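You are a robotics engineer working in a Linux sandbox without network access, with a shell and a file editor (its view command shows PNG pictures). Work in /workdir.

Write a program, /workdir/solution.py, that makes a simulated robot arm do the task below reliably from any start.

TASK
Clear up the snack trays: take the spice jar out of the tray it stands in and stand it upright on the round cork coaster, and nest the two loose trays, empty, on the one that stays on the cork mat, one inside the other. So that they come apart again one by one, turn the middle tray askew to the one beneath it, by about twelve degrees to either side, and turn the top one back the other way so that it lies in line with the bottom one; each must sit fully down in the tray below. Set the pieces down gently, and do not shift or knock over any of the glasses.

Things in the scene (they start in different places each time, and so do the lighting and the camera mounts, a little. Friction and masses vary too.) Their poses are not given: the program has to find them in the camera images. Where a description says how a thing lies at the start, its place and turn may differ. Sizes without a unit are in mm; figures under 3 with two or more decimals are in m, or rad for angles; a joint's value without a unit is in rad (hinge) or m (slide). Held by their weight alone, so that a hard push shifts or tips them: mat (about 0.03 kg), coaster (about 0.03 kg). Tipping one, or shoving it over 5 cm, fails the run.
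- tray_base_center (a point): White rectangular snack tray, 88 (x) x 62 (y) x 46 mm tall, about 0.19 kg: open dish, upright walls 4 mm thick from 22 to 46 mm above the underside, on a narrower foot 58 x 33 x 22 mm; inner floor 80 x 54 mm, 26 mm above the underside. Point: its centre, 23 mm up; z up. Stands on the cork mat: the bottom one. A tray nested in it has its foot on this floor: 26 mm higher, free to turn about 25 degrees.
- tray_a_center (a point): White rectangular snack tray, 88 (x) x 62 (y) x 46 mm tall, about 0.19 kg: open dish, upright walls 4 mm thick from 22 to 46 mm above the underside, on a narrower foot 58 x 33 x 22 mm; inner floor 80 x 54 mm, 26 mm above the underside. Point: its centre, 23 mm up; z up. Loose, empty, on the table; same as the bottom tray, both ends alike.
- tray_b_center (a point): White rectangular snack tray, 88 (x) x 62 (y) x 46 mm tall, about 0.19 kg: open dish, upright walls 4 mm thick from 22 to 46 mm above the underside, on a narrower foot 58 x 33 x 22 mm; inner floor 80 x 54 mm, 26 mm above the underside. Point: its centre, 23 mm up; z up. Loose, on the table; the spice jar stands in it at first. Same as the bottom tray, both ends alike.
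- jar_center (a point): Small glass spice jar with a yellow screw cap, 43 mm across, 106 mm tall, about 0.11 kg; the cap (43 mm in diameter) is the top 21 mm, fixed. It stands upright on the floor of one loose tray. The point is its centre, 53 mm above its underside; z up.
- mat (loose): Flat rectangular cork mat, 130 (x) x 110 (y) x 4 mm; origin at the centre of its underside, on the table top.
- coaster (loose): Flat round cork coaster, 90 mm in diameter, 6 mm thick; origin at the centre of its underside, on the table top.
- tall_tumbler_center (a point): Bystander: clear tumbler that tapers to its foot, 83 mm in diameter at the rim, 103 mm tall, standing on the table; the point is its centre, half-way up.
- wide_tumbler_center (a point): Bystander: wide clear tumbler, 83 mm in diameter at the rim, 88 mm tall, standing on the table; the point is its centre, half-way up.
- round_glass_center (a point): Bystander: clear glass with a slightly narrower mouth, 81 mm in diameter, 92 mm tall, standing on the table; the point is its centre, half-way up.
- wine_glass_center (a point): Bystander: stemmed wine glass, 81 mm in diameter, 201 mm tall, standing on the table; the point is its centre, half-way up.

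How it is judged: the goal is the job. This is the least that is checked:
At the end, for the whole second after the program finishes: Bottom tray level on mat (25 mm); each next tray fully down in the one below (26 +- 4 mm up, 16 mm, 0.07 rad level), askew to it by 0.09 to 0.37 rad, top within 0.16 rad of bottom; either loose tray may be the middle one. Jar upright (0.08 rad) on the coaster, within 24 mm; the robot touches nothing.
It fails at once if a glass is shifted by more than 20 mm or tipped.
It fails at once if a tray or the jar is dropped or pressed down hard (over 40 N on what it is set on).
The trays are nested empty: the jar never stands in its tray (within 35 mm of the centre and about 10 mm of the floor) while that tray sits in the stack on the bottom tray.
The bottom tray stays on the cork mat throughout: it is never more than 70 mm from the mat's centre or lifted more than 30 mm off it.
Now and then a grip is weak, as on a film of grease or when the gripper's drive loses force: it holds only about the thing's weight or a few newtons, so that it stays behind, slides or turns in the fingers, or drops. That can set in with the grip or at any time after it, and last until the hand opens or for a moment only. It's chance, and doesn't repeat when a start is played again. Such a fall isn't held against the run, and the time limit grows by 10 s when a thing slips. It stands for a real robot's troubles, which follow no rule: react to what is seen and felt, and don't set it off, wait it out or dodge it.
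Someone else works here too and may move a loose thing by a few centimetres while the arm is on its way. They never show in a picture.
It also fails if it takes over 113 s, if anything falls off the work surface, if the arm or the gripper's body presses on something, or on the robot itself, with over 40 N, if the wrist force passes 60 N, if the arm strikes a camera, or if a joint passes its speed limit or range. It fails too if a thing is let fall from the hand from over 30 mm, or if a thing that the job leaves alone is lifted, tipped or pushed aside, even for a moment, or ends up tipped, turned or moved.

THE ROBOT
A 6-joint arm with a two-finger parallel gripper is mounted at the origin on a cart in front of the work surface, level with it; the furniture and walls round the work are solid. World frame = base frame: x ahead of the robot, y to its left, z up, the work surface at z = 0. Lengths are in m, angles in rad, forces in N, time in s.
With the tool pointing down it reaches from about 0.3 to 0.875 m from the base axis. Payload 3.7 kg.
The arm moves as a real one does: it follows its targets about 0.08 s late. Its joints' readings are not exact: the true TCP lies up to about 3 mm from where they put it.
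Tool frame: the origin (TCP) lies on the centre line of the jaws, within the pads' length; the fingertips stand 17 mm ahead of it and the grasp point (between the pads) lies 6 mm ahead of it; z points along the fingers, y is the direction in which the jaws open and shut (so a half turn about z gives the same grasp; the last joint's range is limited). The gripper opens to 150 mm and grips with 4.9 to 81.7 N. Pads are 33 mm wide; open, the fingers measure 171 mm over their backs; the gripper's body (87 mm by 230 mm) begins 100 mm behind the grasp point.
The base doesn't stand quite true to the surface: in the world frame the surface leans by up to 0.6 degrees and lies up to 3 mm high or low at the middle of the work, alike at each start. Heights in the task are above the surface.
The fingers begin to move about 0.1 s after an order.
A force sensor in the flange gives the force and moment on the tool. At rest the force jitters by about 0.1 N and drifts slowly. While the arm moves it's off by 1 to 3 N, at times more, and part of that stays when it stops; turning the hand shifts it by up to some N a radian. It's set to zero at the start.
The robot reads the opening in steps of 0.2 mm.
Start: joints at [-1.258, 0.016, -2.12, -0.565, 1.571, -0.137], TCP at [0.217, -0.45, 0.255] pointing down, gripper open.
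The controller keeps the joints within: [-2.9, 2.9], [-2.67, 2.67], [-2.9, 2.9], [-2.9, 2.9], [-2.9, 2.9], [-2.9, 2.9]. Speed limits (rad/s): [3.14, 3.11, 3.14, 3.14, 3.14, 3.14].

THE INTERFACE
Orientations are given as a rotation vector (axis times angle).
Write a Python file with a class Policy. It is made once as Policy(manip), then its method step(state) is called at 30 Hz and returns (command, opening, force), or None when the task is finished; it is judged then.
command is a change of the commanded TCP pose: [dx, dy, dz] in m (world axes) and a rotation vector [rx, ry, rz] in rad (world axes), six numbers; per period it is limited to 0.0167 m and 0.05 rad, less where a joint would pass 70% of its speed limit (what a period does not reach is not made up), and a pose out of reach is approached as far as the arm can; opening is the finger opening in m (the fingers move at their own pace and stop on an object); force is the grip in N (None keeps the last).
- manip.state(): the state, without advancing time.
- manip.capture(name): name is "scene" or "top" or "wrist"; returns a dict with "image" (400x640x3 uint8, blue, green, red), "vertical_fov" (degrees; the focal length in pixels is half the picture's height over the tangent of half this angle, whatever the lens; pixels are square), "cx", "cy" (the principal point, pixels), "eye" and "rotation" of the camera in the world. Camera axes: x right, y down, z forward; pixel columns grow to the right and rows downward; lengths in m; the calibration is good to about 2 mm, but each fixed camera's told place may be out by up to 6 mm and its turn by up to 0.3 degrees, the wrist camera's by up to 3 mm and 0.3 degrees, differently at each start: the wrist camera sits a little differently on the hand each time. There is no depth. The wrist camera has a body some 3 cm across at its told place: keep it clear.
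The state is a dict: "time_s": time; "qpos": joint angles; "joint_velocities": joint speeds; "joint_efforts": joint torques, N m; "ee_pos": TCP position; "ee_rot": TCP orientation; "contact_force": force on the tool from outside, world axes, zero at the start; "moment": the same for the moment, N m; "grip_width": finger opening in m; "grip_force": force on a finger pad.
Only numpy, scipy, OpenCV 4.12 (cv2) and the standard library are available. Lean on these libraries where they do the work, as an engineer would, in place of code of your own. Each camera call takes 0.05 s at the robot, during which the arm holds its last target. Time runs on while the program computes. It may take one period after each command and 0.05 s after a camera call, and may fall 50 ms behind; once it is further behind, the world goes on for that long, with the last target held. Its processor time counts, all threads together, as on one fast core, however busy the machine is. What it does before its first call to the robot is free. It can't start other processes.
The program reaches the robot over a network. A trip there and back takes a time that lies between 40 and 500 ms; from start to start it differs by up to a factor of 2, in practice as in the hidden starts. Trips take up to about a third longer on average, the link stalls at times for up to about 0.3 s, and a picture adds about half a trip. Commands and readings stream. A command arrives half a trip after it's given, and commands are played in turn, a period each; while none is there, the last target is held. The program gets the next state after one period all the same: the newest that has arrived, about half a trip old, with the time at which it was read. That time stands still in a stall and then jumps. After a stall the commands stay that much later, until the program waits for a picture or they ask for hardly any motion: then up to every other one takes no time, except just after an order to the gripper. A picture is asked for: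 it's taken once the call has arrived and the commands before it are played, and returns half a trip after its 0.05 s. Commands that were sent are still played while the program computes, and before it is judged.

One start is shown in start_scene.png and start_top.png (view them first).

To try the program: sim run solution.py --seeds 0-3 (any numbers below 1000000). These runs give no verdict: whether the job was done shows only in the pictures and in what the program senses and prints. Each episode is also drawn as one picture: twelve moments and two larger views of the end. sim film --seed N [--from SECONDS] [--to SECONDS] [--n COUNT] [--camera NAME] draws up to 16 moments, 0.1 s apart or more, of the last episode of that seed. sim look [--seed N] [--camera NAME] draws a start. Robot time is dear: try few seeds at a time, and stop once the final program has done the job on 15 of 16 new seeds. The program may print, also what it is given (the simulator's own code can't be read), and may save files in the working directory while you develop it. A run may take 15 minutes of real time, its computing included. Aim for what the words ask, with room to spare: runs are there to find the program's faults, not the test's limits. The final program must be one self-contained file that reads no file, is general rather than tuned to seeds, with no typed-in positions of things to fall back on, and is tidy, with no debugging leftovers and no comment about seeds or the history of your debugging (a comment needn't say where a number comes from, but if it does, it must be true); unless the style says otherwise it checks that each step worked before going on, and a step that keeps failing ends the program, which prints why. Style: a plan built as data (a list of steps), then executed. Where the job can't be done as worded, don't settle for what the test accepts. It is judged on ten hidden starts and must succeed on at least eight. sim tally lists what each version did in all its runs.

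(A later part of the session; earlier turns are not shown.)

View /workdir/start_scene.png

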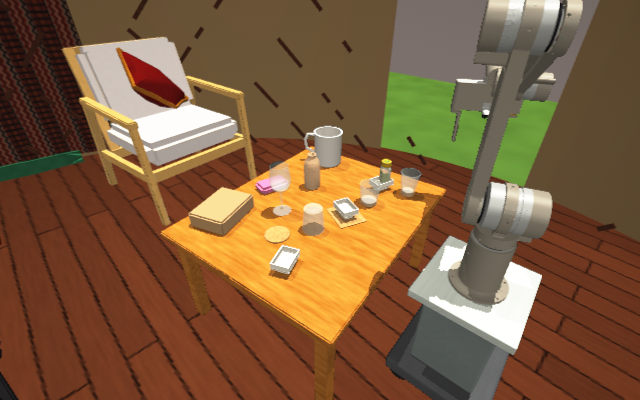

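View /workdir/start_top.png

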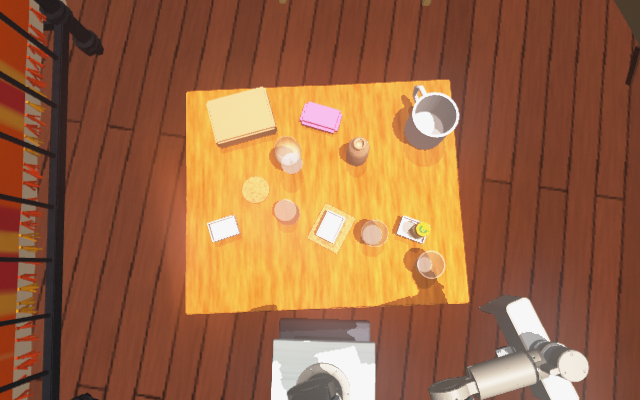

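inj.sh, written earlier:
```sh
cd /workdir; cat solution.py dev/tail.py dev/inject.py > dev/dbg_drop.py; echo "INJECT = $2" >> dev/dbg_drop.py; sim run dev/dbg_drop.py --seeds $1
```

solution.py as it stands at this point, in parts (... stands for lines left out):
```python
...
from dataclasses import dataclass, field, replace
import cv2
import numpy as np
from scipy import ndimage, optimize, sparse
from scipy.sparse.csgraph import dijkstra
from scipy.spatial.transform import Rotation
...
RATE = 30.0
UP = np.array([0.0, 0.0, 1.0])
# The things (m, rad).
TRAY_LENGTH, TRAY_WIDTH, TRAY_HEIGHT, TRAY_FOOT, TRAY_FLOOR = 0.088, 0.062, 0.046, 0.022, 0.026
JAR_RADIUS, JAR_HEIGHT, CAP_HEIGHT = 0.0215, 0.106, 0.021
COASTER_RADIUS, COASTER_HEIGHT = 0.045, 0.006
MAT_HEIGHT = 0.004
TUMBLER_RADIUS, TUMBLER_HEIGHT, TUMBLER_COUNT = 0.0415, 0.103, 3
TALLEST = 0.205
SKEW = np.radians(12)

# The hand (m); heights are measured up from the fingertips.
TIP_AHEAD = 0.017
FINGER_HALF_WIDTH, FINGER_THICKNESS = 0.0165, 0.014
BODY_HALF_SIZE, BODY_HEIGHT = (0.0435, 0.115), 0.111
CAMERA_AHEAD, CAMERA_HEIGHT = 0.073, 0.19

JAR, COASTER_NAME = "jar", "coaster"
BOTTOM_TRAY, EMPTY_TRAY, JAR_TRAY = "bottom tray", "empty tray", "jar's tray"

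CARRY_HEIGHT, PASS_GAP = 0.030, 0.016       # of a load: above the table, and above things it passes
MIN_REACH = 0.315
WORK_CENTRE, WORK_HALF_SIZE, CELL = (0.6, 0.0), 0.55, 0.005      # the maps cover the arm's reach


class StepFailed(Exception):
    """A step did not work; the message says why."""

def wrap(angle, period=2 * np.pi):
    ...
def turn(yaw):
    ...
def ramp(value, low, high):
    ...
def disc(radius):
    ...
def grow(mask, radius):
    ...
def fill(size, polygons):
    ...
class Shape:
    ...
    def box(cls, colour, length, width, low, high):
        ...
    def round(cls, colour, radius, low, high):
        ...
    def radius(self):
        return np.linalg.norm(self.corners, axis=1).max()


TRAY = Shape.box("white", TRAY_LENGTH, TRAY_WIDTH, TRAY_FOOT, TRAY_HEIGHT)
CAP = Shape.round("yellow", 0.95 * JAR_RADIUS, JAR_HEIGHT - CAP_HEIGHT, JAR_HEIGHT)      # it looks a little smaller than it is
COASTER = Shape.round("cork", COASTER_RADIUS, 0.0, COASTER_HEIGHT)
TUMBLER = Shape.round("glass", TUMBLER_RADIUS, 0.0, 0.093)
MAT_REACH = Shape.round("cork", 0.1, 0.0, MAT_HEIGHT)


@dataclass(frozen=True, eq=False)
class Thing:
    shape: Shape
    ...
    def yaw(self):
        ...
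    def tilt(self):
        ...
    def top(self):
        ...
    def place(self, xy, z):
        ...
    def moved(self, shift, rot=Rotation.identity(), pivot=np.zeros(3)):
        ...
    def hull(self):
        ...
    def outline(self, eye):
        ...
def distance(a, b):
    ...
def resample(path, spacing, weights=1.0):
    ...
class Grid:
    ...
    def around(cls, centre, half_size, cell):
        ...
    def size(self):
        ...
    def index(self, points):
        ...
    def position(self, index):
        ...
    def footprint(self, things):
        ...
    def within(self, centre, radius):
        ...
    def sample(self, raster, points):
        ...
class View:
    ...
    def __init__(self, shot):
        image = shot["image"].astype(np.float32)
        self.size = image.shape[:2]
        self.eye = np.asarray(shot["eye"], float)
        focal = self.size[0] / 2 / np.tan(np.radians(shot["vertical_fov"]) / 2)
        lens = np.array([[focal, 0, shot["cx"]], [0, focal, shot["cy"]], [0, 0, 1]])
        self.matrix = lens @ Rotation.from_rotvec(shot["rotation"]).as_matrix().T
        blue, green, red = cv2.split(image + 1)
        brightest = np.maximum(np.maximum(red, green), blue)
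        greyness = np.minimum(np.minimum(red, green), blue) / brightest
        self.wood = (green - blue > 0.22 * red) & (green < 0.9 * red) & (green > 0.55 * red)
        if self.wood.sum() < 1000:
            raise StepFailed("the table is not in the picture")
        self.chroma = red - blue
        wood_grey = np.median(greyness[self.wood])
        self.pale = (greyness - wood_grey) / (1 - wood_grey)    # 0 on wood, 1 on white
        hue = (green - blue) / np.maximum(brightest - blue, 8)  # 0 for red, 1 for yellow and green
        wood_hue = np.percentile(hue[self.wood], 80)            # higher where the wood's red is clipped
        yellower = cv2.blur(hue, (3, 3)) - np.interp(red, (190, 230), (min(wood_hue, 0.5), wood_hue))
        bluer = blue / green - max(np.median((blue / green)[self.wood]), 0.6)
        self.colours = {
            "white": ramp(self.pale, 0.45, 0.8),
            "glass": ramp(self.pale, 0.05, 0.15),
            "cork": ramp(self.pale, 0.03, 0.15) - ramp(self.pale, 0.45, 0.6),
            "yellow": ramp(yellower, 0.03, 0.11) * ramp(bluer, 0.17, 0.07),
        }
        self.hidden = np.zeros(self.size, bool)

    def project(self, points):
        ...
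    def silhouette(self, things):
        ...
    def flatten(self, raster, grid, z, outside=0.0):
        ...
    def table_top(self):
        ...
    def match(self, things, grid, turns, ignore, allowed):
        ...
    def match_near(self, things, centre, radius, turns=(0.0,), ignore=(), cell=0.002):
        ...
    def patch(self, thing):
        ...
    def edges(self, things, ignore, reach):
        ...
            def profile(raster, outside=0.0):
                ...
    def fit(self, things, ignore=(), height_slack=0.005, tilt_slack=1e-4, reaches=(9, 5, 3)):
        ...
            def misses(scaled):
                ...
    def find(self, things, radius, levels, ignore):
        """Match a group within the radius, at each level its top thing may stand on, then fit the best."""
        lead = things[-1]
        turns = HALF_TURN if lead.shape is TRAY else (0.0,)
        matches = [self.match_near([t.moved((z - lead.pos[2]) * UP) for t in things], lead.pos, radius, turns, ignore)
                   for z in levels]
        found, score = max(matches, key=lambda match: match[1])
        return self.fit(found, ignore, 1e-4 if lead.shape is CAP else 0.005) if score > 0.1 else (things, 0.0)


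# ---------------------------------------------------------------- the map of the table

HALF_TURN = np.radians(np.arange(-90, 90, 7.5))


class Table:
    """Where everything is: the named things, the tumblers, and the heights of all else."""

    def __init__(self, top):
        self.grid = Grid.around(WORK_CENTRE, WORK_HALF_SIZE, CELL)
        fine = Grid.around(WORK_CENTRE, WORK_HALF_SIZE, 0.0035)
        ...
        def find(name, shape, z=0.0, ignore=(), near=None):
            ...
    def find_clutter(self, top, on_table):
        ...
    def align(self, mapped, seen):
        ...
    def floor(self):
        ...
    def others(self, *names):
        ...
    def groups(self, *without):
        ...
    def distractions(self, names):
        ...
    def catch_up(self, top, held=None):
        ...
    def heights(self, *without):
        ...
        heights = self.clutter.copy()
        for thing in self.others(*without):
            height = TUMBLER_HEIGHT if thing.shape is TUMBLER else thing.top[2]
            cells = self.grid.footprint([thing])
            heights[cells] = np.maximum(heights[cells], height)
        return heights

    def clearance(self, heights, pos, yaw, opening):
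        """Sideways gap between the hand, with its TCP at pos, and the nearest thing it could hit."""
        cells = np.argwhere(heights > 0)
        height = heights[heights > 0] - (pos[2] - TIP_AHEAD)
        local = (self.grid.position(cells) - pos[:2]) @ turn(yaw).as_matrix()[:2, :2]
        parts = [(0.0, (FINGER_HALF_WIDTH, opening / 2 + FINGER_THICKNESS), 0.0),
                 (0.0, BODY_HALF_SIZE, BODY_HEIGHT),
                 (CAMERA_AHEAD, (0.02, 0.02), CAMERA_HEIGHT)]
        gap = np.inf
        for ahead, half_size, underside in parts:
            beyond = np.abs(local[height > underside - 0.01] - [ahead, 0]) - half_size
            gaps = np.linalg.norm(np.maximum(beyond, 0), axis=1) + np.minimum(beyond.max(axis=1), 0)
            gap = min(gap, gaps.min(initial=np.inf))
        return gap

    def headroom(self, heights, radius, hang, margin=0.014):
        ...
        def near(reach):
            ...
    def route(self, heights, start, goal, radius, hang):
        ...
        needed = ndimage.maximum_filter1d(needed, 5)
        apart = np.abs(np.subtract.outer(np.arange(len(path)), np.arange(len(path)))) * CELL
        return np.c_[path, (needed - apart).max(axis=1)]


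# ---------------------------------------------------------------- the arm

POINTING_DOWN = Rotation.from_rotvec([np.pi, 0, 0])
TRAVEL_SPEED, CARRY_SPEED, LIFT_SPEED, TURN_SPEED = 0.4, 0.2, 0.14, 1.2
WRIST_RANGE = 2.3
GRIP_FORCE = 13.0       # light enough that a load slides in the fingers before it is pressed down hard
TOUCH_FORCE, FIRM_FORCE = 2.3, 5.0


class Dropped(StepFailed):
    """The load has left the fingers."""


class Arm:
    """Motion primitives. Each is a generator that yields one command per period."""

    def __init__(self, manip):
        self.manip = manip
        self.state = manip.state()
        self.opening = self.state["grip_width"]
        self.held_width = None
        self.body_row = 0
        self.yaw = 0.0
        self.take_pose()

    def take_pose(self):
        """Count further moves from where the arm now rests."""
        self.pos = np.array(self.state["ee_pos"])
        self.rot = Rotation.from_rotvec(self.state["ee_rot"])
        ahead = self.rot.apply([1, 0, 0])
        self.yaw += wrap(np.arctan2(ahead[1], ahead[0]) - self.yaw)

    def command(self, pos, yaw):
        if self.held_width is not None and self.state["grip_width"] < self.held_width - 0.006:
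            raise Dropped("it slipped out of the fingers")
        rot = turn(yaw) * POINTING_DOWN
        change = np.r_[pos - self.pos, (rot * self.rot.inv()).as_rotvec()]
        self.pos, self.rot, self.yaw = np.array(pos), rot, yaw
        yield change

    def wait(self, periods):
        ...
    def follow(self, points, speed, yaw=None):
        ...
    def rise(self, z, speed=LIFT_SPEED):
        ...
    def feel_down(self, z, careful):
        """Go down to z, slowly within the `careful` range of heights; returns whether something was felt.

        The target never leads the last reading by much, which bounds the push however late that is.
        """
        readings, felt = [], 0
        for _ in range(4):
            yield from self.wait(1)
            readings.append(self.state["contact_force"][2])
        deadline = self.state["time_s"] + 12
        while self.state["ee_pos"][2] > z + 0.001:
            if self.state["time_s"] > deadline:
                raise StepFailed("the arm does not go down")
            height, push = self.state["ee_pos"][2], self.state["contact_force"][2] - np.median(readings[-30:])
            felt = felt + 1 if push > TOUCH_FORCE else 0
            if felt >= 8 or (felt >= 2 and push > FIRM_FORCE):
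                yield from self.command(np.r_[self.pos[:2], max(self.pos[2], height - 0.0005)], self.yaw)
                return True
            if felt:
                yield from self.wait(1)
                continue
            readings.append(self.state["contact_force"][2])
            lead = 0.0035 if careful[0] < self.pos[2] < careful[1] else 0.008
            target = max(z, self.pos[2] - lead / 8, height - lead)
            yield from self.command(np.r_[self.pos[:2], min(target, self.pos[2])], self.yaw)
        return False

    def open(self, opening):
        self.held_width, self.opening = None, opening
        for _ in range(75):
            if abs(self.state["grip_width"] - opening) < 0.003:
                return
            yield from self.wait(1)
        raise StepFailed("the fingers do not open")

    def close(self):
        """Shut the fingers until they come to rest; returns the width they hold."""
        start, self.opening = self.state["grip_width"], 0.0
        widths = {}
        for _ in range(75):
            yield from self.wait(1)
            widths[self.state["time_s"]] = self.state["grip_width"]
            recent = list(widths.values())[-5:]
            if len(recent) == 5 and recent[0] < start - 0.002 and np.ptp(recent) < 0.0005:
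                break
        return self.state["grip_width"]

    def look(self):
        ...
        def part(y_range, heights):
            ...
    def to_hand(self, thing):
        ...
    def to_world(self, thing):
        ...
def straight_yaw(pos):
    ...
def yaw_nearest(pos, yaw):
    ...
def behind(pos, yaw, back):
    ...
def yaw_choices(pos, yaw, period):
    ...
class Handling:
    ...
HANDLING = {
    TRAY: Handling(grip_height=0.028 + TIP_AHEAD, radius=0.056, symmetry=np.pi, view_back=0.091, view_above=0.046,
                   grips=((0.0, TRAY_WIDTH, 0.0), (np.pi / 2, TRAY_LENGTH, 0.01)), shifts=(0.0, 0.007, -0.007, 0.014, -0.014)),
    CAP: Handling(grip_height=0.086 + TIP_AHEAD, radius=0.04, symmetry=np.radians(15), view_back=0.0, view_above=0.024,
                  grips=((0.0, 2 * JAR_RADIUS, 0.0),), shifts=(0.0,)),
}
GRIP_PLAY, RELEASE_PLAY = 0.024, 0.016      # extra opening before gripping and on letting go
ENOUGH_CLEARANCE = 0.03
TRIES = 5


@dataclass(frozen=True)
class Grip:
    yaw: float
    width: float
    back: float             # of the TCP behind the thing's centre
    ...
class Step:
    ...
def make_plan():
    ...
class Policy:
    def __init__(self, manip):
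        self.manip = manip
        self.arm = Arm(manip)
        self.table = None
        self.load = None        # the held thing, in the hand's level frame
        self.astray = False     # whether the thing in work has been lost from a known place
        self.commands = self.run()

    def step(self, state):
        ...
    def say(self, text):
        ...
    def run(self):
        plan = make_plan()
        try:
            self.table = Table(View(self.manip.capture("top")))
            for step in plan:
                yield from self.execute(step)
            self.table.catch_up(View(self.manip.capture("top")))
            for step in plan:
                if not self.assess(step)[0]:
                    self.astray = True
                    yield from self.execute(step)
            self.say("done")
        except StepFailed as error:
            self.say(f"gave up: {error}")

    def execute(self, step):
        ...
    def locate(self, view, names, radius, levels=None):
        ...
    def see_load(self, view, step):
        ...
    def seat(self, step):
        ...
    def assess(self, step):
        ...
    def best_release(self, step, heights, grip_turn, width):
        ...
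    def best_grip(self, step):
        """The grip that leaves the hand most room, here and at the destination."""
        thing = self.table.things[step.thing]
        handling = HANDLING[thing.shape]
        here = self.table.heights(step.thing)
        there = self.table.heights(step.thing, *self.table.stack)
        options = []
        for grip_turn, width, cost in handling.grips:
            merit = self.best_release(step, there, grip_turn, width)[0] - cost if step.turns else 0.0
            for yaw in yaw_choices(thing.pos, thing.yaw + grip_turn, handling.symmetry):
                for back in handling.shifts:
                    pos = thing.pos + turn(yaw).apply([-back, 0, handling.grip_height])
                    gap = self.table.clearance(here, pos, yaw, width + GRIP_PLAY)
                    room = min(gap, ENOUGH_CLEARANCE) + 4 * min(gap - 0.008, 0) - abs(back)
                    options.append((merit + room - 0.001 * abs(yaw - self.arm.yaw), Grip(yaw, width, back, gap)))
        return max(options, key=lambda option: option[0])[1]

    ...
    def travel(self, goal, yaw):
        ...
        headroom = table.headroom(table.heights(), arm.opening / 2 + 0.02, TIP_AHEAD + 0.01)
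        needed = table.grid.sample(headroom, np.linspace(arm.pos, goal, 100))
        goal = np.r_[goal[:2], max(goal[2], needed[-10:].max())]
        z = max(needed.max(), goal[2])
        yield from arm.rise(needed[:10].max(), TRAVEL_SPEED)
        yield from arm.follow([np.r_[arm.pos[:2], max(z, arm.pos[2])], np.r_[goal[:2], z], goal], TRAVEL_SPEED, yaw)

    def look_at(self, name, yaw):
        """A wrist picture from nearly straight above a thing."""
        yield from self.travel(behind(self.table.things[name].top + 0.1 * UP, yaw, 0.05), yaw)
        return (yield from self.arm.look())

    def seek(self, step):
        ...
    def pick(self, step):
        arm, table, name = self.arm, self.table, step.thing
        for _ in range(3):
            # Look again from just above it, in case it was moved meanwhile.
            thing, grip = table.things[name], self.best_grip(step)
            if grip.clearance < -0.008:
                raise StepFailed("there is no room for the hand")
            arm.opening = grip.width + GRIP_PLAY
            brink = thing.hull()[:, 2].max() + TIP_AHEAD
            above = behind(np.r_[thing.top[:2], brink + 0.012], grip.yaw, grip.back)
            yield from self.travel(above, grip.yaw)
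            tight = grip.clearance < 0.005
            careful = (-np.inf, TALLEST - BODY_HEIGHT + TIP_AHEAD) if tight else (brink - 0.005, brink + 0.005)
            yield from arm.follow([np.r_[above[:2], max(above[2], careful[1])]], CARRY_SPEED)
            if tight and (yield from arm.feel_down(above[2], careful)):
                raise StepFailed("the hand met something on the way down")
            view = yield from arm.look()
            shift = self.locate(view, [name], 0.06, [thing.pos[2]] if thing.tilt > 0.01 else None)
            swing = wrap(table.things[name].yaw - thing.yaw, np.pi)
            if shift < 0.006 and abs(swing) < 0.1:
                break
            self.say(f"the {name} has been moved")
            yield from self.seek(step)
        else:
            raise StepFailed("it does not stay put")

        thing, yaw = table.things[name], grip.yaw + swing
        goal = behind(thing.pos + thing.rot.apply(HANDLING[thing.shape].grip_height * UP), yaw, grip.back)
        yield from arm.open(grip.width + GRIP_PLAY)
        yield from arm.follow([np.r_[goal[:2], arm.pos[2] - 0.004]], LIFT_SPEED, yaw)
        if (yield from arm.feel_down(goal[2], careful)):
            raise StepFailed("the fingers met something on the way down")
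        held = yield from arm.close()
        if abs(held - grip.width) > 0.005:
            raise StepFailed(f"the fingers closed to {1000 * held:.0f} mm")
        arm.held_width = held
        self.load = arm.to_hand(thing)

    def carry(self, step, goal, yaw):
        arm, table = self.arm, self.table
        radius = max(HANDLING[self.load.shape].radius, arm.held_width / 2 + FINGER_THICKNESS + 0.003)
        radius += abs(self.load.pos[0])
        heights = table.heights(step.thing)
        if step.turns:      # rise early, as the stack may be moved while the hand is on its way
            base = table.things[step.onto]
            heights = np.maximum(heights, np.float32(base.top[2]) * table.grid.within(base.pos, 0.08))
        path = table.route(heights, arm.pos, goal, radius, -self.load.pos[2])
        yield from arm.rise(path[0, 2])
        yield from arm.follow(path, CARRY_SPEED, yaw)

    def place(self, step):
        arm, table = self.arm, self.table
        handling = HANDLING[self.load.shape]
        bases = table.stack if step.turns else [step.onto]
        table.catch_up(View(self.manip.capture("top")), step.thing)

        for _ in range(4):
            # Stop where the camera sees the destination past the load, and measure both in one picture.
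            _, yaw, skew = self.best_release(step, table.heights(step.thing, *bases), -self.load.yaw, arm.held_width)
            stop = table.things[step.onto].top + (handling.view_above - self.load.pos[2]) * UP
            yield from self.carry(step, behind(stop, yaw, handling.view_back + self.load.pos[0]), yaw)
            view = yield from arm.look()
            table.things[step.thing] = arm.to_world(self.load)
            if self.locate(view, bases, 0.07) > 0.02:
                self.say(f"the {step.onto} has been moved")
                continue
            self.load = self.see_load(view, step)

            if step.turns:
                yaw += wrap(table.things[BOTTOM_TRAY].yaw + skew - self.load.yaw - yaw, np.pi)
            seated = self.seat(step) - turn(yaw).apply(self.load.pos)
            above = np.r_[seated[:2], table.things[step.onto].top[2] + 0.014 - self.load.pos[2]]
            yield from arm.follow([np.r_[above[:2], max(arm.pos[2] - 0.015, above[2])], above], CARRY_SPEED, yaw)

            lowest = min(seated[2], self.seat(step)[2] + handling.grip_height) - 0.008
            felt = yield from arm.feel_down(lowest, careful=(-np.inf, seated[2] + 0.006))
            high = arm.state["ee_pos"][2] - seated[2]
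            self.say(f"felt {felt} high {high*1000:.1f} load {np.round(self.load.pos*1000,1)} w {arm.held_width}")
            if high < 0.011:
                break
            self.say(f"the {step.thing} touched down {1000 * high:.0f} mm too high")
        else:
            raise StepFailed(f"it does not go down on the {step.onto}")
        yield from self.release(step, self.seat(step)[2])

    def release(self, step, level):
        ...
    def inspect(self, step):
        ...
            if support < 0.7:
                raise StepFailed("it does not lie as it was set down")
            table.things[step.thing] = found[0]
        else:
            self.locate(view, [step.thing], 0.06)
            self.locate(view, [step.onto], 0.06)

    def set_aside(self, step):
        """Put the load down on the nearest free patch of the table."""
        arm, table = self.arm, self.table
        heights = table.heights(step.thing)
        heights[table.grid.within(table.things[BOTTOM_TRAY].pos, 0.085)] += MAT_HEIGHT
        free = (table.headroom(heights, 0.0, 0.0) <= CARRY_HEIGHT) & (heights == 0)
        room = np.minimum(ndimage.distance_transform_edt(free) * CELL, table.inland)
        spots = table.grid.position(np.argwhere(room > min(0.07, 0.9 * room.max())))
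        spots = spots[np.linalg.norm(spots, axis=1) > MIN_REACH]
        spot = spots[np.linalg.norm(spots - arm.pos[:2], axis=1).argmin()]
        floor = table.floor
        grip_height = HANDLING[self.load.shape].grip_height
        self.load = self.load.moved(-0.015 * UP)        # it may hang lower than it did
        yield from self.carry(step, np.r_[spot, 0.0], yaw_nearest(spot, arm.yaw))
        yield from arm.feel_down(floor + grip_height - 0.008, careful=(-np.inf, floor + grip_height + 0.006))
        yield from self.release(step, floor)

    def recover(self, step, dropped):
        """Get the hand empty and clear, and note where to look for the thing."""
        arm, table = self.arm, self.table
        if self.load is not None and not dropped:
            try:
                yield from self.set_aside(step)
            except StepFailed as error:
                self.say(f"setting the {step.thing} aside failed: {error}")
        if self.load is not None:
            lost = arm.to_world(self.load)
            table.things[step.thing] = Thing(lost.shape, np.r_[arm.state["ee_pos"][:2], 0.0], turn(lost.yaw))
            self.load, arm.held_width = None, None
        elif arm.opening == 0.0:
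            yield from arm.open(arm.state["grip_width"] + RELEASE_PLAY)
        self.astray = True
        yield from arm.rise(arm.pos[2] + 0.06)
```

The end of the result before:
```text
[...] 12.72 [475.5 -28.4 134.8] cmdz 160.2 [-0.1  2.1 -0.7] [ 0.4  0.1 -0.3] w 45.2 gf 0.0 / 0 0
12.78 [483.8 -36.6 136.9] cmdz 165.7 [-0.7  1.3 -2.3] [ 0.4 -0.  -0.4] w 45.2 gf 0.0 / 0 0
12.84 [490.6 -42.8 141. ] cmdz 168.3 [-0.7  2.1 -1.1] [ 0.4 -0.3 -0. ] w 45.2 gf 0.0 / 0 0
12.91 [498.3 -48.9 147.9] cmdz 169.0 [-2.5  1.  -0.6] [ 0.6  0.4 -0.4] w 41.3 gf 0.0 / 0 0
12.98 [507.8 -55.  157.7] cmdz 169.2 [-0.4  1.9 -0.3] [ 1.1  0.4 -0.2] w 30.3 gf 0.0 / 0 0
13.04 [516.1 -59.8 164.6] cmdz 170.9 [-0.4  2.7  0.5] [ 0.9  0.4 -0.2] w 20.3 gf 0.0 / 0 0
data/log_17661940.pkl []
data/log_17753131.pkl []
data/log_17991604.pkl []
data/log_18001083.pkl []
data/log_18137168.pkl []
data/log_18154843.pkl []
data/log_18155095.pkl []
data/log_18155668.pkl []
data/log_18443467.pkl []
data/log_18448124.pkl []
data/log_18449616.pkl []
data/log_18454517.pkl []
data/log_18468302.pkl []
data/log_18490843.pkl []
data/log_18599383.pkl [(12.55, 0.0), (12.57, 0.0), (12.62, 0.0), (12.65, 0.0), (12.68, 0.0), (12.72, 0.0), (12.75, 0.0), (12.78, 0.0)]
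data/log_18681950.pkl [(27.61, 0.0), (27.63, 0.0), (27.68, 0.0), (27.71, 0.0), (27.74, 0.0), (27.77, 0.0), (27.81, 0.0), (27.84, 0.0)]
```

```bash
cd /workdir; python3 - <<'E'
s=open('solution.py').read()
def rep(a,b):
    global s
    assert s.count(a)==1,(s.count(a),a)
    s=s.replace(a,b)
rep('''TUMBLER = Shape.round(''','''FALLEN_JAR = Shape.box("jar", JAR_HEIGHT, 2 * JAR_RADIUS, 0.0, 1.5 * JAR_RADIUS)      # its cap towards +x
TUMBLER = Shape.round(''')
rep('''        self.hidden = np.zeros(self.size, bool)
''','''        self.colours["jar"] = np.maximum(self.colours["yellow"], ramp(self.pale, 0.3, 0.5))
        self.hidden = np.zeros(self.size, bool)
''')
rep('''        return self.fit(found, ignore, 1e-4 if lead.shape is CAP else 0.005) if score > 0.1 else (things, 0.0)
''','''        return self.fit(found, ignore, 1e-4 if lead.shape is CAP else 0.005) if score > 0.1 else (things, 0.0)

    def find_fallen_jar(self, centre, radius, ignore):
        """The jar lying on its side on the level of `centre`, or None."""
        turns = np.radians(np.arange(0, 180, 4))
        (jar,), score = self.match_near([Thing(FALLEN_JAR, centre)], centre, radius, turns, ignore, 0.003)
        grid = Grid.around(jar.pos, 0.06, 0.002)
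        yellow = self.flatten(self.colours["yellow"], grid, jar.top[2])
        ends = jar.place(np.array([[1, 0], [-1, 0]]) * (JAR_HEIGHT - CAP_HEIGHT) / 2, 0.0)
        ahead, astern = (yellow[grid.within(end, 0.01)].mean() for end in ends)
        if score < 0.6 or abs(ahead - astern) < 0.4:
            return None
        return jar if ahead > astern else replace(jar, rot=turn(np.pi) * jar.rot)
''')
# heights with slack for trays
rep('''    def clearance(self''','''    def heights_with_slack(self, held):
        """The same, but with the trays widened by as much as someone might move them meanwhile."""
        heights = self.heights(held)
        for name, thing in self.things.items():
            if thing.shape is TRAY and name != held and distance(thing.pos, self.things[held].pos) > 0.04:
                cells = grow(self.grid.footprint([thing]), 0.03 / CELL)
                heights[cells] = np.maximum(heights[cells], thing.top[2])
        return heights

    def tilted_hand_fits(self, raised, pos, rot):
        """Whether hand and wrist stay above the (widened) heights, and the wrist within the arm's reach."""
        points = pos + rot.apply(HAND_POINTS)
        wrist = pos + rot.apply([0, 0, TIP_AHEAD - WRIST_HEIGHT])
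        return (MIN_REACH < np.linalg.norm(wrist[:2]) < MAX_REACH
                and np.all(points[:, 2] > self.grid.sample(raised, points)))

    def free_spots(self, held, near):
        """Places on the bare table with room round them, the nearest first."""
        heights = self.heights(held)
        bare = (self.headroom(heights, 0.0, 0.0) <= CARRY_HEIGHT) & (heights == 0)
        bare &= ~self.grid.within(self.things[BOTTOM_TRAY].pos, 0.085)
        room = np.minimum(ndimage.distance_transform_edt(bare) * CELL, self.inland)[::4, ::4]
        spots = self.grid.position(4 * np.argwhere(room > min(0.06, 0.8 * room.max())))
        spots = spots[np.linalg.norm(spots, axis=1) > MIN_REACH]
        spots = spots[np.linalg.norm(spots - near[:2], axis=1).argsort()]
        return np.c_[spots, np.full(len(spots), self.floor)]

    def clearance(self''')
rep('''CAMERA_AHEAD, CAMERA_HEIGHT = 0.073, 0.19
''','''CAMERA_AHEAD, CAMERA_HEIGHT = 0.073, 0.19
WRIST_RADIUS, WRIST_HEIGHT = 0.07, 0.31
''')
rep("MIN_REACH = 0.315","MIN_REACH, MAX_REACH = 0.315, 0.85")
rep('''HALF_TURN = np.radians(np.arange(-90, 90, 7.5))
''','''def box_points(ahead, half_x, half_y, low, high):
    """Points that fill a box on the hand, in the tool frame."""
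    spans = ((ahead - half_x, ahead + half_x), (-half_y, half_y), (TIP_AHEAD - high, TIP_AHEAD - low))
    axes = [np.linspace(a, b, int((b - a) / 0.025) + 2) for a, b in spans]
    return np.stack(np.meshgrid(*axes), axis=-1).reshape(-1, 3)


HAND_POINTS = np.vstack([box_points(0.0, FINGER_HALF_WIDTH, 0.05, 0.0, BODY_HEIGHT),
                         box_points(0.0, *BODY_HALF_SIZE, BODY_HEIGHT, 0.2),
                         box_points(CAMERA_AHEAD, 0.02, 0.02, CAMERA_HEIGHT, 0.23),
                         box_points(0.0, WRIST_RADIUS, WRIST_RADIUS, WRIST_HEIGHT - 0.06, WRIST_HEIGHT + 0.06)])
''')
rep('''SKEW = np.radians(12)
''','''SKEW = np.radians(12)
HALF_TURN = np.radians(np.arange(-90, 90, 7.5))       # the yaws at which a tray is looked for
''')
# arm with pitch
rep('''        self.yaw = 0.0
''','''        self.last_held_at = None
        self.yaw = self.pitch = 0.0
''')
i=s.index("    def command(self"); j=s.index("    def rise(")
s=s[:i]+'''    def command(self, pos):
        if self.held_width is not None:
            if self.state["grip_width"] < self.held_width - 0.006:
                raise Dropped("it slipped out of the fingers")
            if self.state["grip_force"] > 0.2:
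                self.last_held_at = self.state["ee_pos"]
        rot = hand_rotation(self.yaw, self.pitch)
        change = np.r_[pos - self.pos, (rot * self.rot.inv()).as_rotvec()]
        self.pos, self.rot = np.array(pos), rot
        yield change

    def wait(self, periods):
        for _ in range(periods):
            yield from self.command(self.pos)

    def follow(self, points, speed, yaw=None, pitch=None):
        """Pass smoothly through the points, turning evenly to the yaw and pitch."""
        path = np.vstack([self.pos, points])
        along = np.r_[0, np.cumsum(np.linalg.norm(np.diff(path, axis=0), axis=1) + 1e-9)]
        angles = [np.interp(along, along[[0, -1]], [now, now if goal is None else goal])
                  for now, goal in ((self.yaw, yaw), (self.pitch, pitch))]
        speeds = np.array([speed, speed, speed, TURN_SPEED, TILT_SPEED])
        poses = np.pad(resample(np.column_stack([path, *angles]), 1 / RATE, 1 / speeds), ((5, 5), (0, 0)), "edge")
        window = np.hanning(13)[1:-1]
        for pose in ndimage.convolve1d(poses, window / window.sum(), axis=0, mode="nearest")[1:]:
            self.yaw, self.pitch = pose[3:]
            yield from self.command(pose[:3])

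'''+s[j:]
rep("height - 0.0005)], self.yaw)","height - 0.0005)])")
rep("min(target, self.pos[2])], self.yaw)","min(target, self.pos[2])])")
rep('''POINTING_DOWN = Rotation.from_rotvec([np.pi, 0, 0])
TRAVEL_SPEED, CARRY_SPEED, LIFT_SPEED, TURN_SPEED = 0.4, 0.2, 0.14, 1.2
''','''TRAVEL_SPEED, CARRY_SPEED, LIFT_SPEED = 0.4, 0.2, 0.14
TURN_SPEED, TILT_SPEED = 1.2, 0.7
''')
rep('''class Arm:
''','''def hand_rotation(yaw, pitch=0.0):
    """The hand pointing down, then leaning towards its camera's side by the pitch."""
    return Rotation.from_euler("ZYX", [yaw, pitch, np.pi])


class Arm:
''')
rep('''    def close(self):
        """Shut the fingers until they come to rest; returns the width they hold."""''','''    def grip(self, width):
        """Shut the fingers on something of about this width."""''')
rep('''                break
        return self.state["grip_width"]
''','''                break
        if abs(self.state["grip_width"] - width) > 0.005:
            raise StepFailed(f"the fingers closed to {1000 * self.state['grip_width']:.0f} mm")
        self.held_width, self.last_held_at = self.state["grip_width"], self.pos
''')
rep('''        held = yield from arm.close()
        if abs(held - grip.width) > 0.005:
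            raise StepFailed(f"the fingers closed to {1000 * held:.0f} mm")
        arm.held_width = held
''','''        yield from arm.grip(grip.width)
''')
rep('''        heights = table.heights(step.thing)
        if step.turns:      # rise early, as the stack may be moved while the hand is on its way
            base = table.things[step.onto]
            heights = np.maximum(heights, np.float32(base.top[2]) * table.grid.within(base.pos, 0.08))
        path = table.route(heights, arm.pos''','''        table.things[step.thing] = arm.to_world(self.load)
        path = table.route(table.heights_with_slack(step.thing), arm.pos''')
rep('''        here = self.table.heights(step.thing)
        there = self.table.heights(step.thing, *self.table.stack)
''','''        there = self.table.heights(step.thing, *self.table.stack)
        on_stack = step.turns and distance(thing.pos, self.seat(step)) < 0.03
        here = there if on_stack else self.table.heights(step.thing)
''')
rep('''        self.astray = False     # whether the thing in work has been lost from a known place''','''        self.searches = 0       # how often the thing in work has been sought since it went astray''')
rep('''                    self.astray = True
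                    yield from''','''                    self.searches = 1
                    yield from''')
i=s.index("    def look_at("); j=s.index("    def pick(")
s=s[:i]+'''    def look_at(self, name, yaw, height=0.1):
        """A wrist picture from nearly straight above a thing."""
        yield from self.travel(behind(self.table.things[name].top + height * UP, yaw, 0.05), yaw)
        return (yield from self.arm.look())

    def seek(self, step):
        """Find the thing with the wrist camera; the longer it has been astray, the wider the search."""
        table, name = self.table, step.thing
        grip = self.best_grip(step)
        self.arm.opening = grip.width + GRIP_PLAY
        view = yield from self.look_at(name, grip.yaw, 0.1 + 0.03 * self.searches)
        radius, last_seen = 0.08 + 0.04 * self.searches, table.things[name].pos
        if not self.searches:
            if self.locate(view, [name], radius) > 0.02:
                self.say(f"the {name} has been moved")
        elif step.turns:
            base = table.things[step.onto]
            on_base = [base.pos[2] + TRAY_FLOOR, base.top[2]] if distance(base.pos, last_seen) < 0.12 else []
            self.locate(view, [name], radius, [table.floor, *on_base])
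        else:
            glassy = [thing for thing in table.others(name) if thing.shape is not COASTER]
            fallen = view.find_fallen_jar(np.r_[last_seen[:2], table.floor], radius, glassy)
            if fallen:
                self.say("the jar has fallen over")
                yield from self.stand_up(fallen)
                view = yield from self.look_at(name, yaw_nearest(table.things[name].pos, self.arm.yaw))
            self.locate(view, [name], radius, [table.floor])
        self.searches = 0
        if not step.turns:
            self.level_jar(view)

    def level_jar(self, view):
        """The cap is too small to give its own height well; that follows from what the jar stands on."""
        table = self.table
        level = table.floor
        for name, rise in ((JAR_TRAY, TRAY_FLOOR), (COASTER_NAME, COASTER_HEIGHT)):
            if distance(table.things[JAR].pos, table.things[name].pos) < 0.08 and name not in table.stack:
                self.locate(view, [name], 0.08)
                if distance(table.things[JAR].pos, table.things[name].pos) < 0.04:
                    level = table.things[name].pos[2] + rise
        self.locate(view, [JAR], 0.02, [level])

'''+s[j:]
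i=s.index("    def set_aside(")
s=s[:i]+'''    # -- recovering

    def set_aside(self, step):
        """Put the load down on the nearest free patch of the table."""
        arm = self.arm
        spot = self.table.free_spots(step.thing, arm.pos)[0]
        seated = spot[2] + HANDLING[self.load.shape].grip_height
        self.load = self.load.moved(-0.015 * UP)        # it may hang lower than it did
        yield from self.carry(step, spot, yaw_nearest(spot, arm.yaw))
        yield from arm.feel_down(seated - 0.008, careful=(-np.inf, seated + 0.006))
        yield from self.release(step, spot[2])

    def plan_stand_up(self, jar):
        """Hand poses (position, yaw, pitch) to grip the fallen jar and, a quarter turn on, to stand it."""
        table = self.table
        raised = cv2.dilate(table.heights(JAR), disc(0.015 / CELL))
        raised[raised > 0] += 0.008
        along, above_axis = 0.066, 0.009        # where the TCP lies: from the jar's foot, and off its axis
        grip = jar.pos + jar.rot.apply([along - JAR_HEIGHT / 2, 0, JAR_RADIUS + above_axis])
        spots = [table.things[COASTER_NAME].top, *table.free_spots(JAR, jar.pos)[::3]]
        for lean in np.radians([45, 35, 25]):
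            for yaw in sorted(yaw_choices(grip, jar.yaw, np.pi), key=lambda yaw: abs(yaw - straight_yaw(grip))):
                side = np.sign(np.cos(yaw - jar.yaw))
                if not table.tilted_hand_fits(raised, grip, hand_rotation(yaw, side * lean)):
                    continue
                pitch = side * (lean - np.pi / 2)
                for spot in spots:
                    for new_yaw in straight_yaw(spot) + np.radians([0, 30, -30, 60, -60, 90, -90]):
                        stand = spot + turn(new_yaw).apply([-side * above_axis, 0, along])
                        if table.tilted_hand_fits(raised, stand, hand_rotation(new_yaw, pitch)):
                            return (grip, yaw, side * lean), (stand, new_yaw, pitch), spot
        raise StepFailed("there is no room to stand the jar up")

    def stand_up(self, jar):
        """Grip the fallen jar with the hand leaning one way, and stand it with the hand leaning the other."""
        arm, table = self.arm, self.table
        table.things[JAR] = Thing(CAP, jar.pos)
        grip, stand, spot = self.plan_stand_up(jar)

        def lower_to(pos, yaw, pitch, beyond):
            yield from arm.rise(TILTING_HEIGHT, 0.25)
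            yield from arm.follow([np.r_[pos[:2], TILTING_HEIGHT]], 0.3, yaw, pitch)
            yield from arm.follow([pos + 0.025 * UP], CARRY_SPEED)
            yield from arm.wait(8)
            return (yield from arm.feel_down(pos[2] - beyond, careful=(-np.inf, pos[2] + 0.008)))

        yield from arm.open(2 * JAR_RADIUS + GRIP_PLAY)
        yield from lower_to(*grip, beyond=0.0)
        yield from arm.grip(2 * JAR_RADIUS)
        yield from lower_to(*stand, beyond=0.012)
        table.things[JAR] = Thing(CAP, spot)
        yield from arm.open(2 * JAR_RADIUS + GRIP_PLAY)
        yield from self.straighten()

    def straighten(self):
        if self.arm.pitch:
            yield from self.arm.rise(TILTING_HEIGHT, 0.25)
            yield from self.arm.follow([self.arm.pos], TRAVEL_SPEED, pitch=0.0)
            self.arm.pitch = 0.0

    def recover(self, step, dropped):
        """Get the hand empty and clear, and note where to look for the thing."""
        arm, table = self.arm, self.table
        if self.load is not None and not dropped:
            try:
                yield from self.set_aside(step)
            except StepFailed as error:
                self.say(f"setting the {step.thing} aside failed: {error}")
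                dropped = isinstance(error, Dropped)
        if arm.held_width is not None:
            thing = table.things[step.thing]
            table.things[step.thing] = Thing(thing.shape, np.r_[arm.last_held_at[:2], table.floor], turn(thing.yaw))
        self.load, arm.held_width = None, None
        if arm.opening == 0.0 and not dropped:
            yield from arm.open(arm.state["grip_width"] + RELEASE_PLAY)
        self.searches += 1
        yield from arm.rise(min(arm.pos[2] + 0.06, TILTING_HEIGHT))
        yield from self.straighten()
'''
rep("ENOUGH_CLEARANCE = 0.03\n","ENOUGH_CLEARANCE = 0.03\nTILTING_HEIGHT = 0.29       # where the hand, and a jar in it, can turn any way above everything\n")
open('solution.py','w').write(s)
E
bash dev/inj.sh 103 "{JAR:('t',3.0),EMPTY_TRAY:('t',0.1)}"; bash dev/inj.sh 101 "{JAR:('t',2.2),JAR_TRAY:('d',0.01)}"
```

```text
seed 103: ran (21.36 s, 1.61 s of it while the program computed)
  peaks (forces smoothed over 0.04 s; joint_speed as a share of its limit): {'wrist_N': 3.02, 'joint_speed': 0.46}; upsets: ['tray_a was moved 18 mm at 3.6 s']
  printed:
     12.2 s  INJECT jar at [ 0.439 -0.011  0.133]
     12.9 s  jar onto coaster failed: it slipped out of the fingers
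     15.0 s  the jar has fallen over
     15.0 s  jar onto coaster failed: there is no room to stand the jar up
     17.0 s  the jar has fallen over
     17.0 s  jar onto coaster failed: there is no room to stand the jar up
     18.7 s  the jar has fallen over
     18.7 s  jar onto coaster failed: there is no room to stand the jar up
     19.8 s  the jar has fallen over
     19.8 s  jar onto coaster failed: there is no room to stand the jar up
     19.8 s  gave up: jar onto coaster failed 5 times
    data/log_18822109.pkl
seed 103 drawn, picture: /workdir/pics/film_18_103.png
1 run
seed 101: ran (20.72 s, 1.46 s of it while the program computed)
  peaks (forces smoothed over 0.04 s; joint_speed as a share of its limit): {'wrist_N': 2.86, 'joint_speed': 0.41}
  printed:
     11.0 s  INJECT jar at [ 0.434 -0.058  0.133]
     11.8 s  jar onto coaster failed: it slipped out of the fingers
     14.1 s  the jar has fallen over
     14.1 s  jar onto coaster failed: there is no room to stand the jar up
     16.5 s  the jar has fallen over
     16.5 s  jar onto coaster failed: there is no room to stand the jar up
     18.1 s  the jar has fallen over
     18.1 s  jar onto coaster failed: there is no room to stand the jar up
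     19.1 s  the jar has fallen over
     19.1 s  jar onto coaster failed: there is no room to stand the jar up
     19.1 s  gave up: jar onto coaster failed 5 times
    data/log_18847833.pkl
seed 101 drawn, picture: /workdir/pics/film_19_101.png
1 run
```

```bash
cd /workdir; cat > dev/t7.py <<'E'
import sys,pickle; sys.path.insert(0,'.')
from solution import *
ims=[]
for f in ('data/log_18822109.pkl','data/log_18847833.pkl'):
    L=pickle.load(open(f,'rb')); T=Table(View(L['shots'][0])); s=L['shots'][4]; v=View(s); v.hidden=np.unpackbits(L['shots'][1]['hidden']).reshape(400,640)>0
    j=v.find_fallen_jar(np.array([.45,-.03,0]),.12,[t for t in T.others(JAR) if t.shape is not COASTER]); print(j.pos,np.degrees(j.yaw))
    im=s['image'].copy(); cv2.polylines(im,[v.project(j.place(j.shape.corners,.03)).astype(np.int32)],True,(0,0,255)); ims.append(im)
    raised=cv2.dilate(T.heights(JAR),disc(3)); raised[raised>0]+=.008
    grip=j.pos+j.rot.apply([.013,0,.0305])
    for lean in np.radians([45,35,25,15]):
        for yaw in yaw_choices(grip,j.yaw,np.pi):
            side=np.sign(np.cos(yaw-j.yaw)); rot=hand_rotation(yaw,side*lean); P=grip+rot.apply(HAND_POINTS); d=P[:,2]-T.grid.sample(raised,P)
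            print(np.degrees([lean,yaw]).round(),side,d.min().round(3),HAND_POINTS[d.argmin()].round(3),P[d.argmin()].round(3),np.linalg.norm((grip+rot.apply([0,0,-.29]))[:2]).round(2))
cv2.imwrite('m.png',np.hstack(ims))
E
python3 dev/t7.py
```

View /workdir/m.png

```text
[ 0.525 -0.009  0.   ] 4.0
[45.  4.] 1.0 -0.126 [ 0.093 -0.02  -0.173] [0.724 0.025 0.087] 0.74
[35.  4.] 1.0 -0.078 [ 0.093 -0.02  -0.193] [0.723 0.025 0.135] 0.7
[25.  4.] 1.0 -0.01 [ 0.016  0.05  -0.027] [ 0.568 -0.056  0.048] 0.66
[15.  4.] 1.0 0.001 [ 0.016  0.05  -0.027] [ 0.564 -0.056  0.053] 0.61
[ 0.483 -0.108  0.   ] -40.000000000000014
[ 45. -40.] 1.0 -0.115 [ 0.044 -0.115 -0.138] [ 0.665 -0.111  0.098] 0.7
[ 35. -40.] 1.0 -0.086 [ 0.016 -0.05  -0.005] [ 0.538 -0.089  0.025] 0.66
[ 25. -40.] 1.0 -0.083 [ 0.016 -0.05  -0.005] [ 0.538 -0.089  0.028] 0.62
[ 15. -40.] 1.0 -0.101 [ 0.016 -0.03   0.017] [ 0.521 -0.101  0.01 ] 0.57
```

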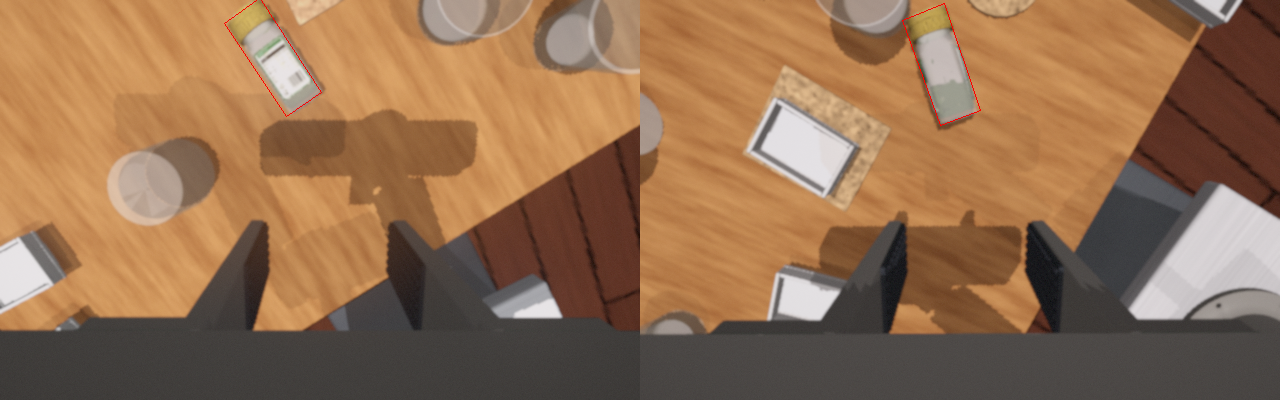

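```bash
cd /workdir; python3 - <<'E'
s=open('solution.py').read()
def rep(a,b):
    global s
    assert s.count(a)==1,(s.count(a),a)
    s=s.replace(a,b)
i=s.index("    def plan_stand_up("); j=s.index("    def straighten(")
s=s[:i]+'''    def lower_to(self, pos, yaw, pitch, beyond):
        """Turn the hand high up, then bring it straight down to pos, or until it feels something just beyond."""
        arm = self.arm
        yield from arm.rise(TILTING_HEIGHT, 0.3)
        yield from arm.follow([np.r_[pos[:2], TILTING_HEIGHT]], 0.3, yaw, pitch)
        yield from arm.follow([pos + 0.02 * UP], 0.25)
        yield from arm.wait(8)
        yield from arm.feel_down(pos[2] - beyond, careful=(-np.inf, pos[2] + 0.006))

    def transfer_jar(self, start, end, spot):
        """Grip the fallen jar in one hand pose and let go of it in another."""
        opening = 2 * JAR_RADIUS + GRIP_PLAY
        yield from self.arm.open(opening)
        yield from self.lower_to(*start, beyond=0.0)
        yield from self.arm.grip(2 * JAR_RADIUS)
        yield from self.lower_to(*end, beyond=0.012)
        self.table.things[JAR] = Thing(CAP, spot)
        yield from self.arm.open(opening)

    def leaning_grip(self, jar, raised):
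        """The hand pose that grips the fallen jar leaning towards its cap, or None if there is no room."""
        pos = jar.pos + jar.rot.apply([SIDE_GRIP_ALONG - JAR_HEIGHT / 2, 0, JAR_RADIUS + SIDE_GRIP_OFF_AXIS])
        yaw = straight_yaw(pos) + wrap(jar.yaw - straight_yaw(pos), np.pi)
        pitch = np.sign(np.cos(yaw - jar.yaw)) * np.pi / 4
        return (pos, yaw, pitch) if self.table.tilted_hand_fits(raised, pos, hand_rotation(yaw, pitch)) else None

    def move_into_the_open(self, jar, raised):
        """Lay the fallen jar where a leaning hand has room; returns it there."""
        table, heights = self.table, self.table.heights(JAR)
        yaw = straight_yaw(jar.pos) + wrap(jar.yaw - straight_yaw(jar.pos), np.pi)
        grips = [jar.pos + turn(yaw).apply([along, 0, JAR_RADIUS + 0.004]) for along in (0.0, 0.015, -0.015, 0.03, -0.03)]
        gaps = [table.clearance(heights, pos, yaw, 2 * JAR_RADIUS + GRIP_PLAY) for pos in grips]
        if max(gaps) < -0.004:
            raise StepFailed("there is no room to grip the fallen jar")
        start = grips[np.argmax(np.minimum(gaps, 0.01))]
        for spot in table.free_spots(JAR, jar.pos):
            for new_yaw in straight_yaw(spot) + SWIVELS:
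                laid = jar.moved(spot - jar.pos, turn(new_yaw - yaw), jar.pos)
                end = spot + turn(new_yaw - yaw).apply(start - jar.pos)
                if self.leaning_grip(laid, raised) and table.clearance(heights, end, new_yaw, 0.1) > 0.03:
                    yield from self.transfer_jar((start, yaw, 0.0), (end, new_yaw, 0.0), spot)
                    return laid
        raise StepFailed("there is no room to lay the jar")

    def stand_up(self, jar):
        """Grip the fallen jar with the hand leaning one way, and stand it with the hand leaning the other."""
        table = self.table
        table.things[JAR] = Thing(CAP, jar.pos)
        raised = cv2.dilate(table.heights(JAR), disc(0.015 / CELL))
        raised[raised > 0] += 0.008
        if not self.leaning_grip(jar, raised):
            jar = yield from self.move_into_the_open(jar, raised)
        start = self.leaning_grip(jar, raised)
        pitch = -start[2]
        for spot in (table.things[COASTER_NAME].top, *table.free_spots(JAR, jar.pos)):
            for yaw in straight_yaw(spot) + SWIVELS:
                end = spot + turn(yaw).apply([np.sign(pitch) * SIDE_GRIP_OFF_AXIS, 0, SIDE_GRIP_ALONG])
                if table.tilted_hand_fits(raised, end, hand_rotation(yaw, pitch)):
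                    yield from self.transfer_jar(start, (end, yaw, pitch), spot)
                    yield from self.straighten()
                    return
        raise StepFailed("there is no room to stand the jar up")

'''+s[j:]
rep("TRIES = 5\n","""SIDE_GRIP_ALONG, SIDE_GRIP_OFF_AXIS = 0.066, 0.009      # of the TCP on a fallen jar: from its foot and its axis
SWIVELS = np.radians([0, 30, -30, 60, -60, 90, -90])
TRIES = 5
""")
rep('''            table.things[step.thing] = Thing(thing.shape, np.r_[arm.last_held_at[:2], table.floor], turn(thing.yaw))''','''            landed = (arm.last_held_at + arm.state["ee_pos"]) / 2
            table.things[step.thing] = Thing(thing.shape, np.r_[landed[:2], table.floor], turn(thing.yaw))''')
rep("0.1 + 0.03 * self.searches)","0.1 + 0.05 * min(self.searches, 3))")
open('solution.py','w').write(s)
E
bash dev/inj.sh 103 "{JAR:('t',3.0)}"; bash dev/inj.sh 101 "{JAR:('t',2.2),JAR_TRAY:('d',0.01)}"
```

```text
seed 103: ran (82.9 s, 1.8 s of it while the program computed)
  peaks (forces smoothed over 0.04 s; joint_speed as a share of its limit): {'wrist_N': 15.97, 'joint_speed': 0.47}; upsets: ['tray_a was moved 18 mm at 3.5 s']
  printed:
     12.2 s  INJECT jar at [ 0.439 -0.011  0.133]
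     13.0 s  jar onto coaster failed: it slipped out of the fingers
     15.0 s  the jar has fallen over
     45.0 s  jar onto coaster: 9.3 mm off centre, +0.0 mm in height
     61.5 s  felt True high -0.5 load [ -0.2  -2.8 -45.6] w 0.061944
     63.6 s  empty tray onto bottom tray: 1.5 mm off centre, -0.2 mm in height, -12.1 degrees to the bottom tray
     79.1 s  felt True high -1.3 load [ -0.4  -2.9 -45.7] w 0.061944
     81.2 s  jar's tray onto empty tray: 1.3 mm off centre, -0.3 mm in height, -0.2 degrees to the bottom tray
     81.2 s  done
    data/log_18972988.pkl
seed 103 drawn, picture: /workdir/pics/film_20_103.png
1 run
seed 101: stopped at 37.48 s: the arm or the gripper's body pressed on something with over 40 N (37.48 s, 1.07 s of it while the program computed)
  peaks (forces smoothed over 0.04 s; joint_speed as a share of its limit): {'wrist_N': 16.4, 'joint_speed': 0.62}
  printed:
     10.9 s  INJECT jar at [ 0.434 -0.058  0.133]
     11.8 s  jar onto coaster failed: it slipped out of the fingers
     14.1 s  the jar has fallen over
seed 101 drawn, picture: /workdir/pics/film_21_101.png
1 run
```

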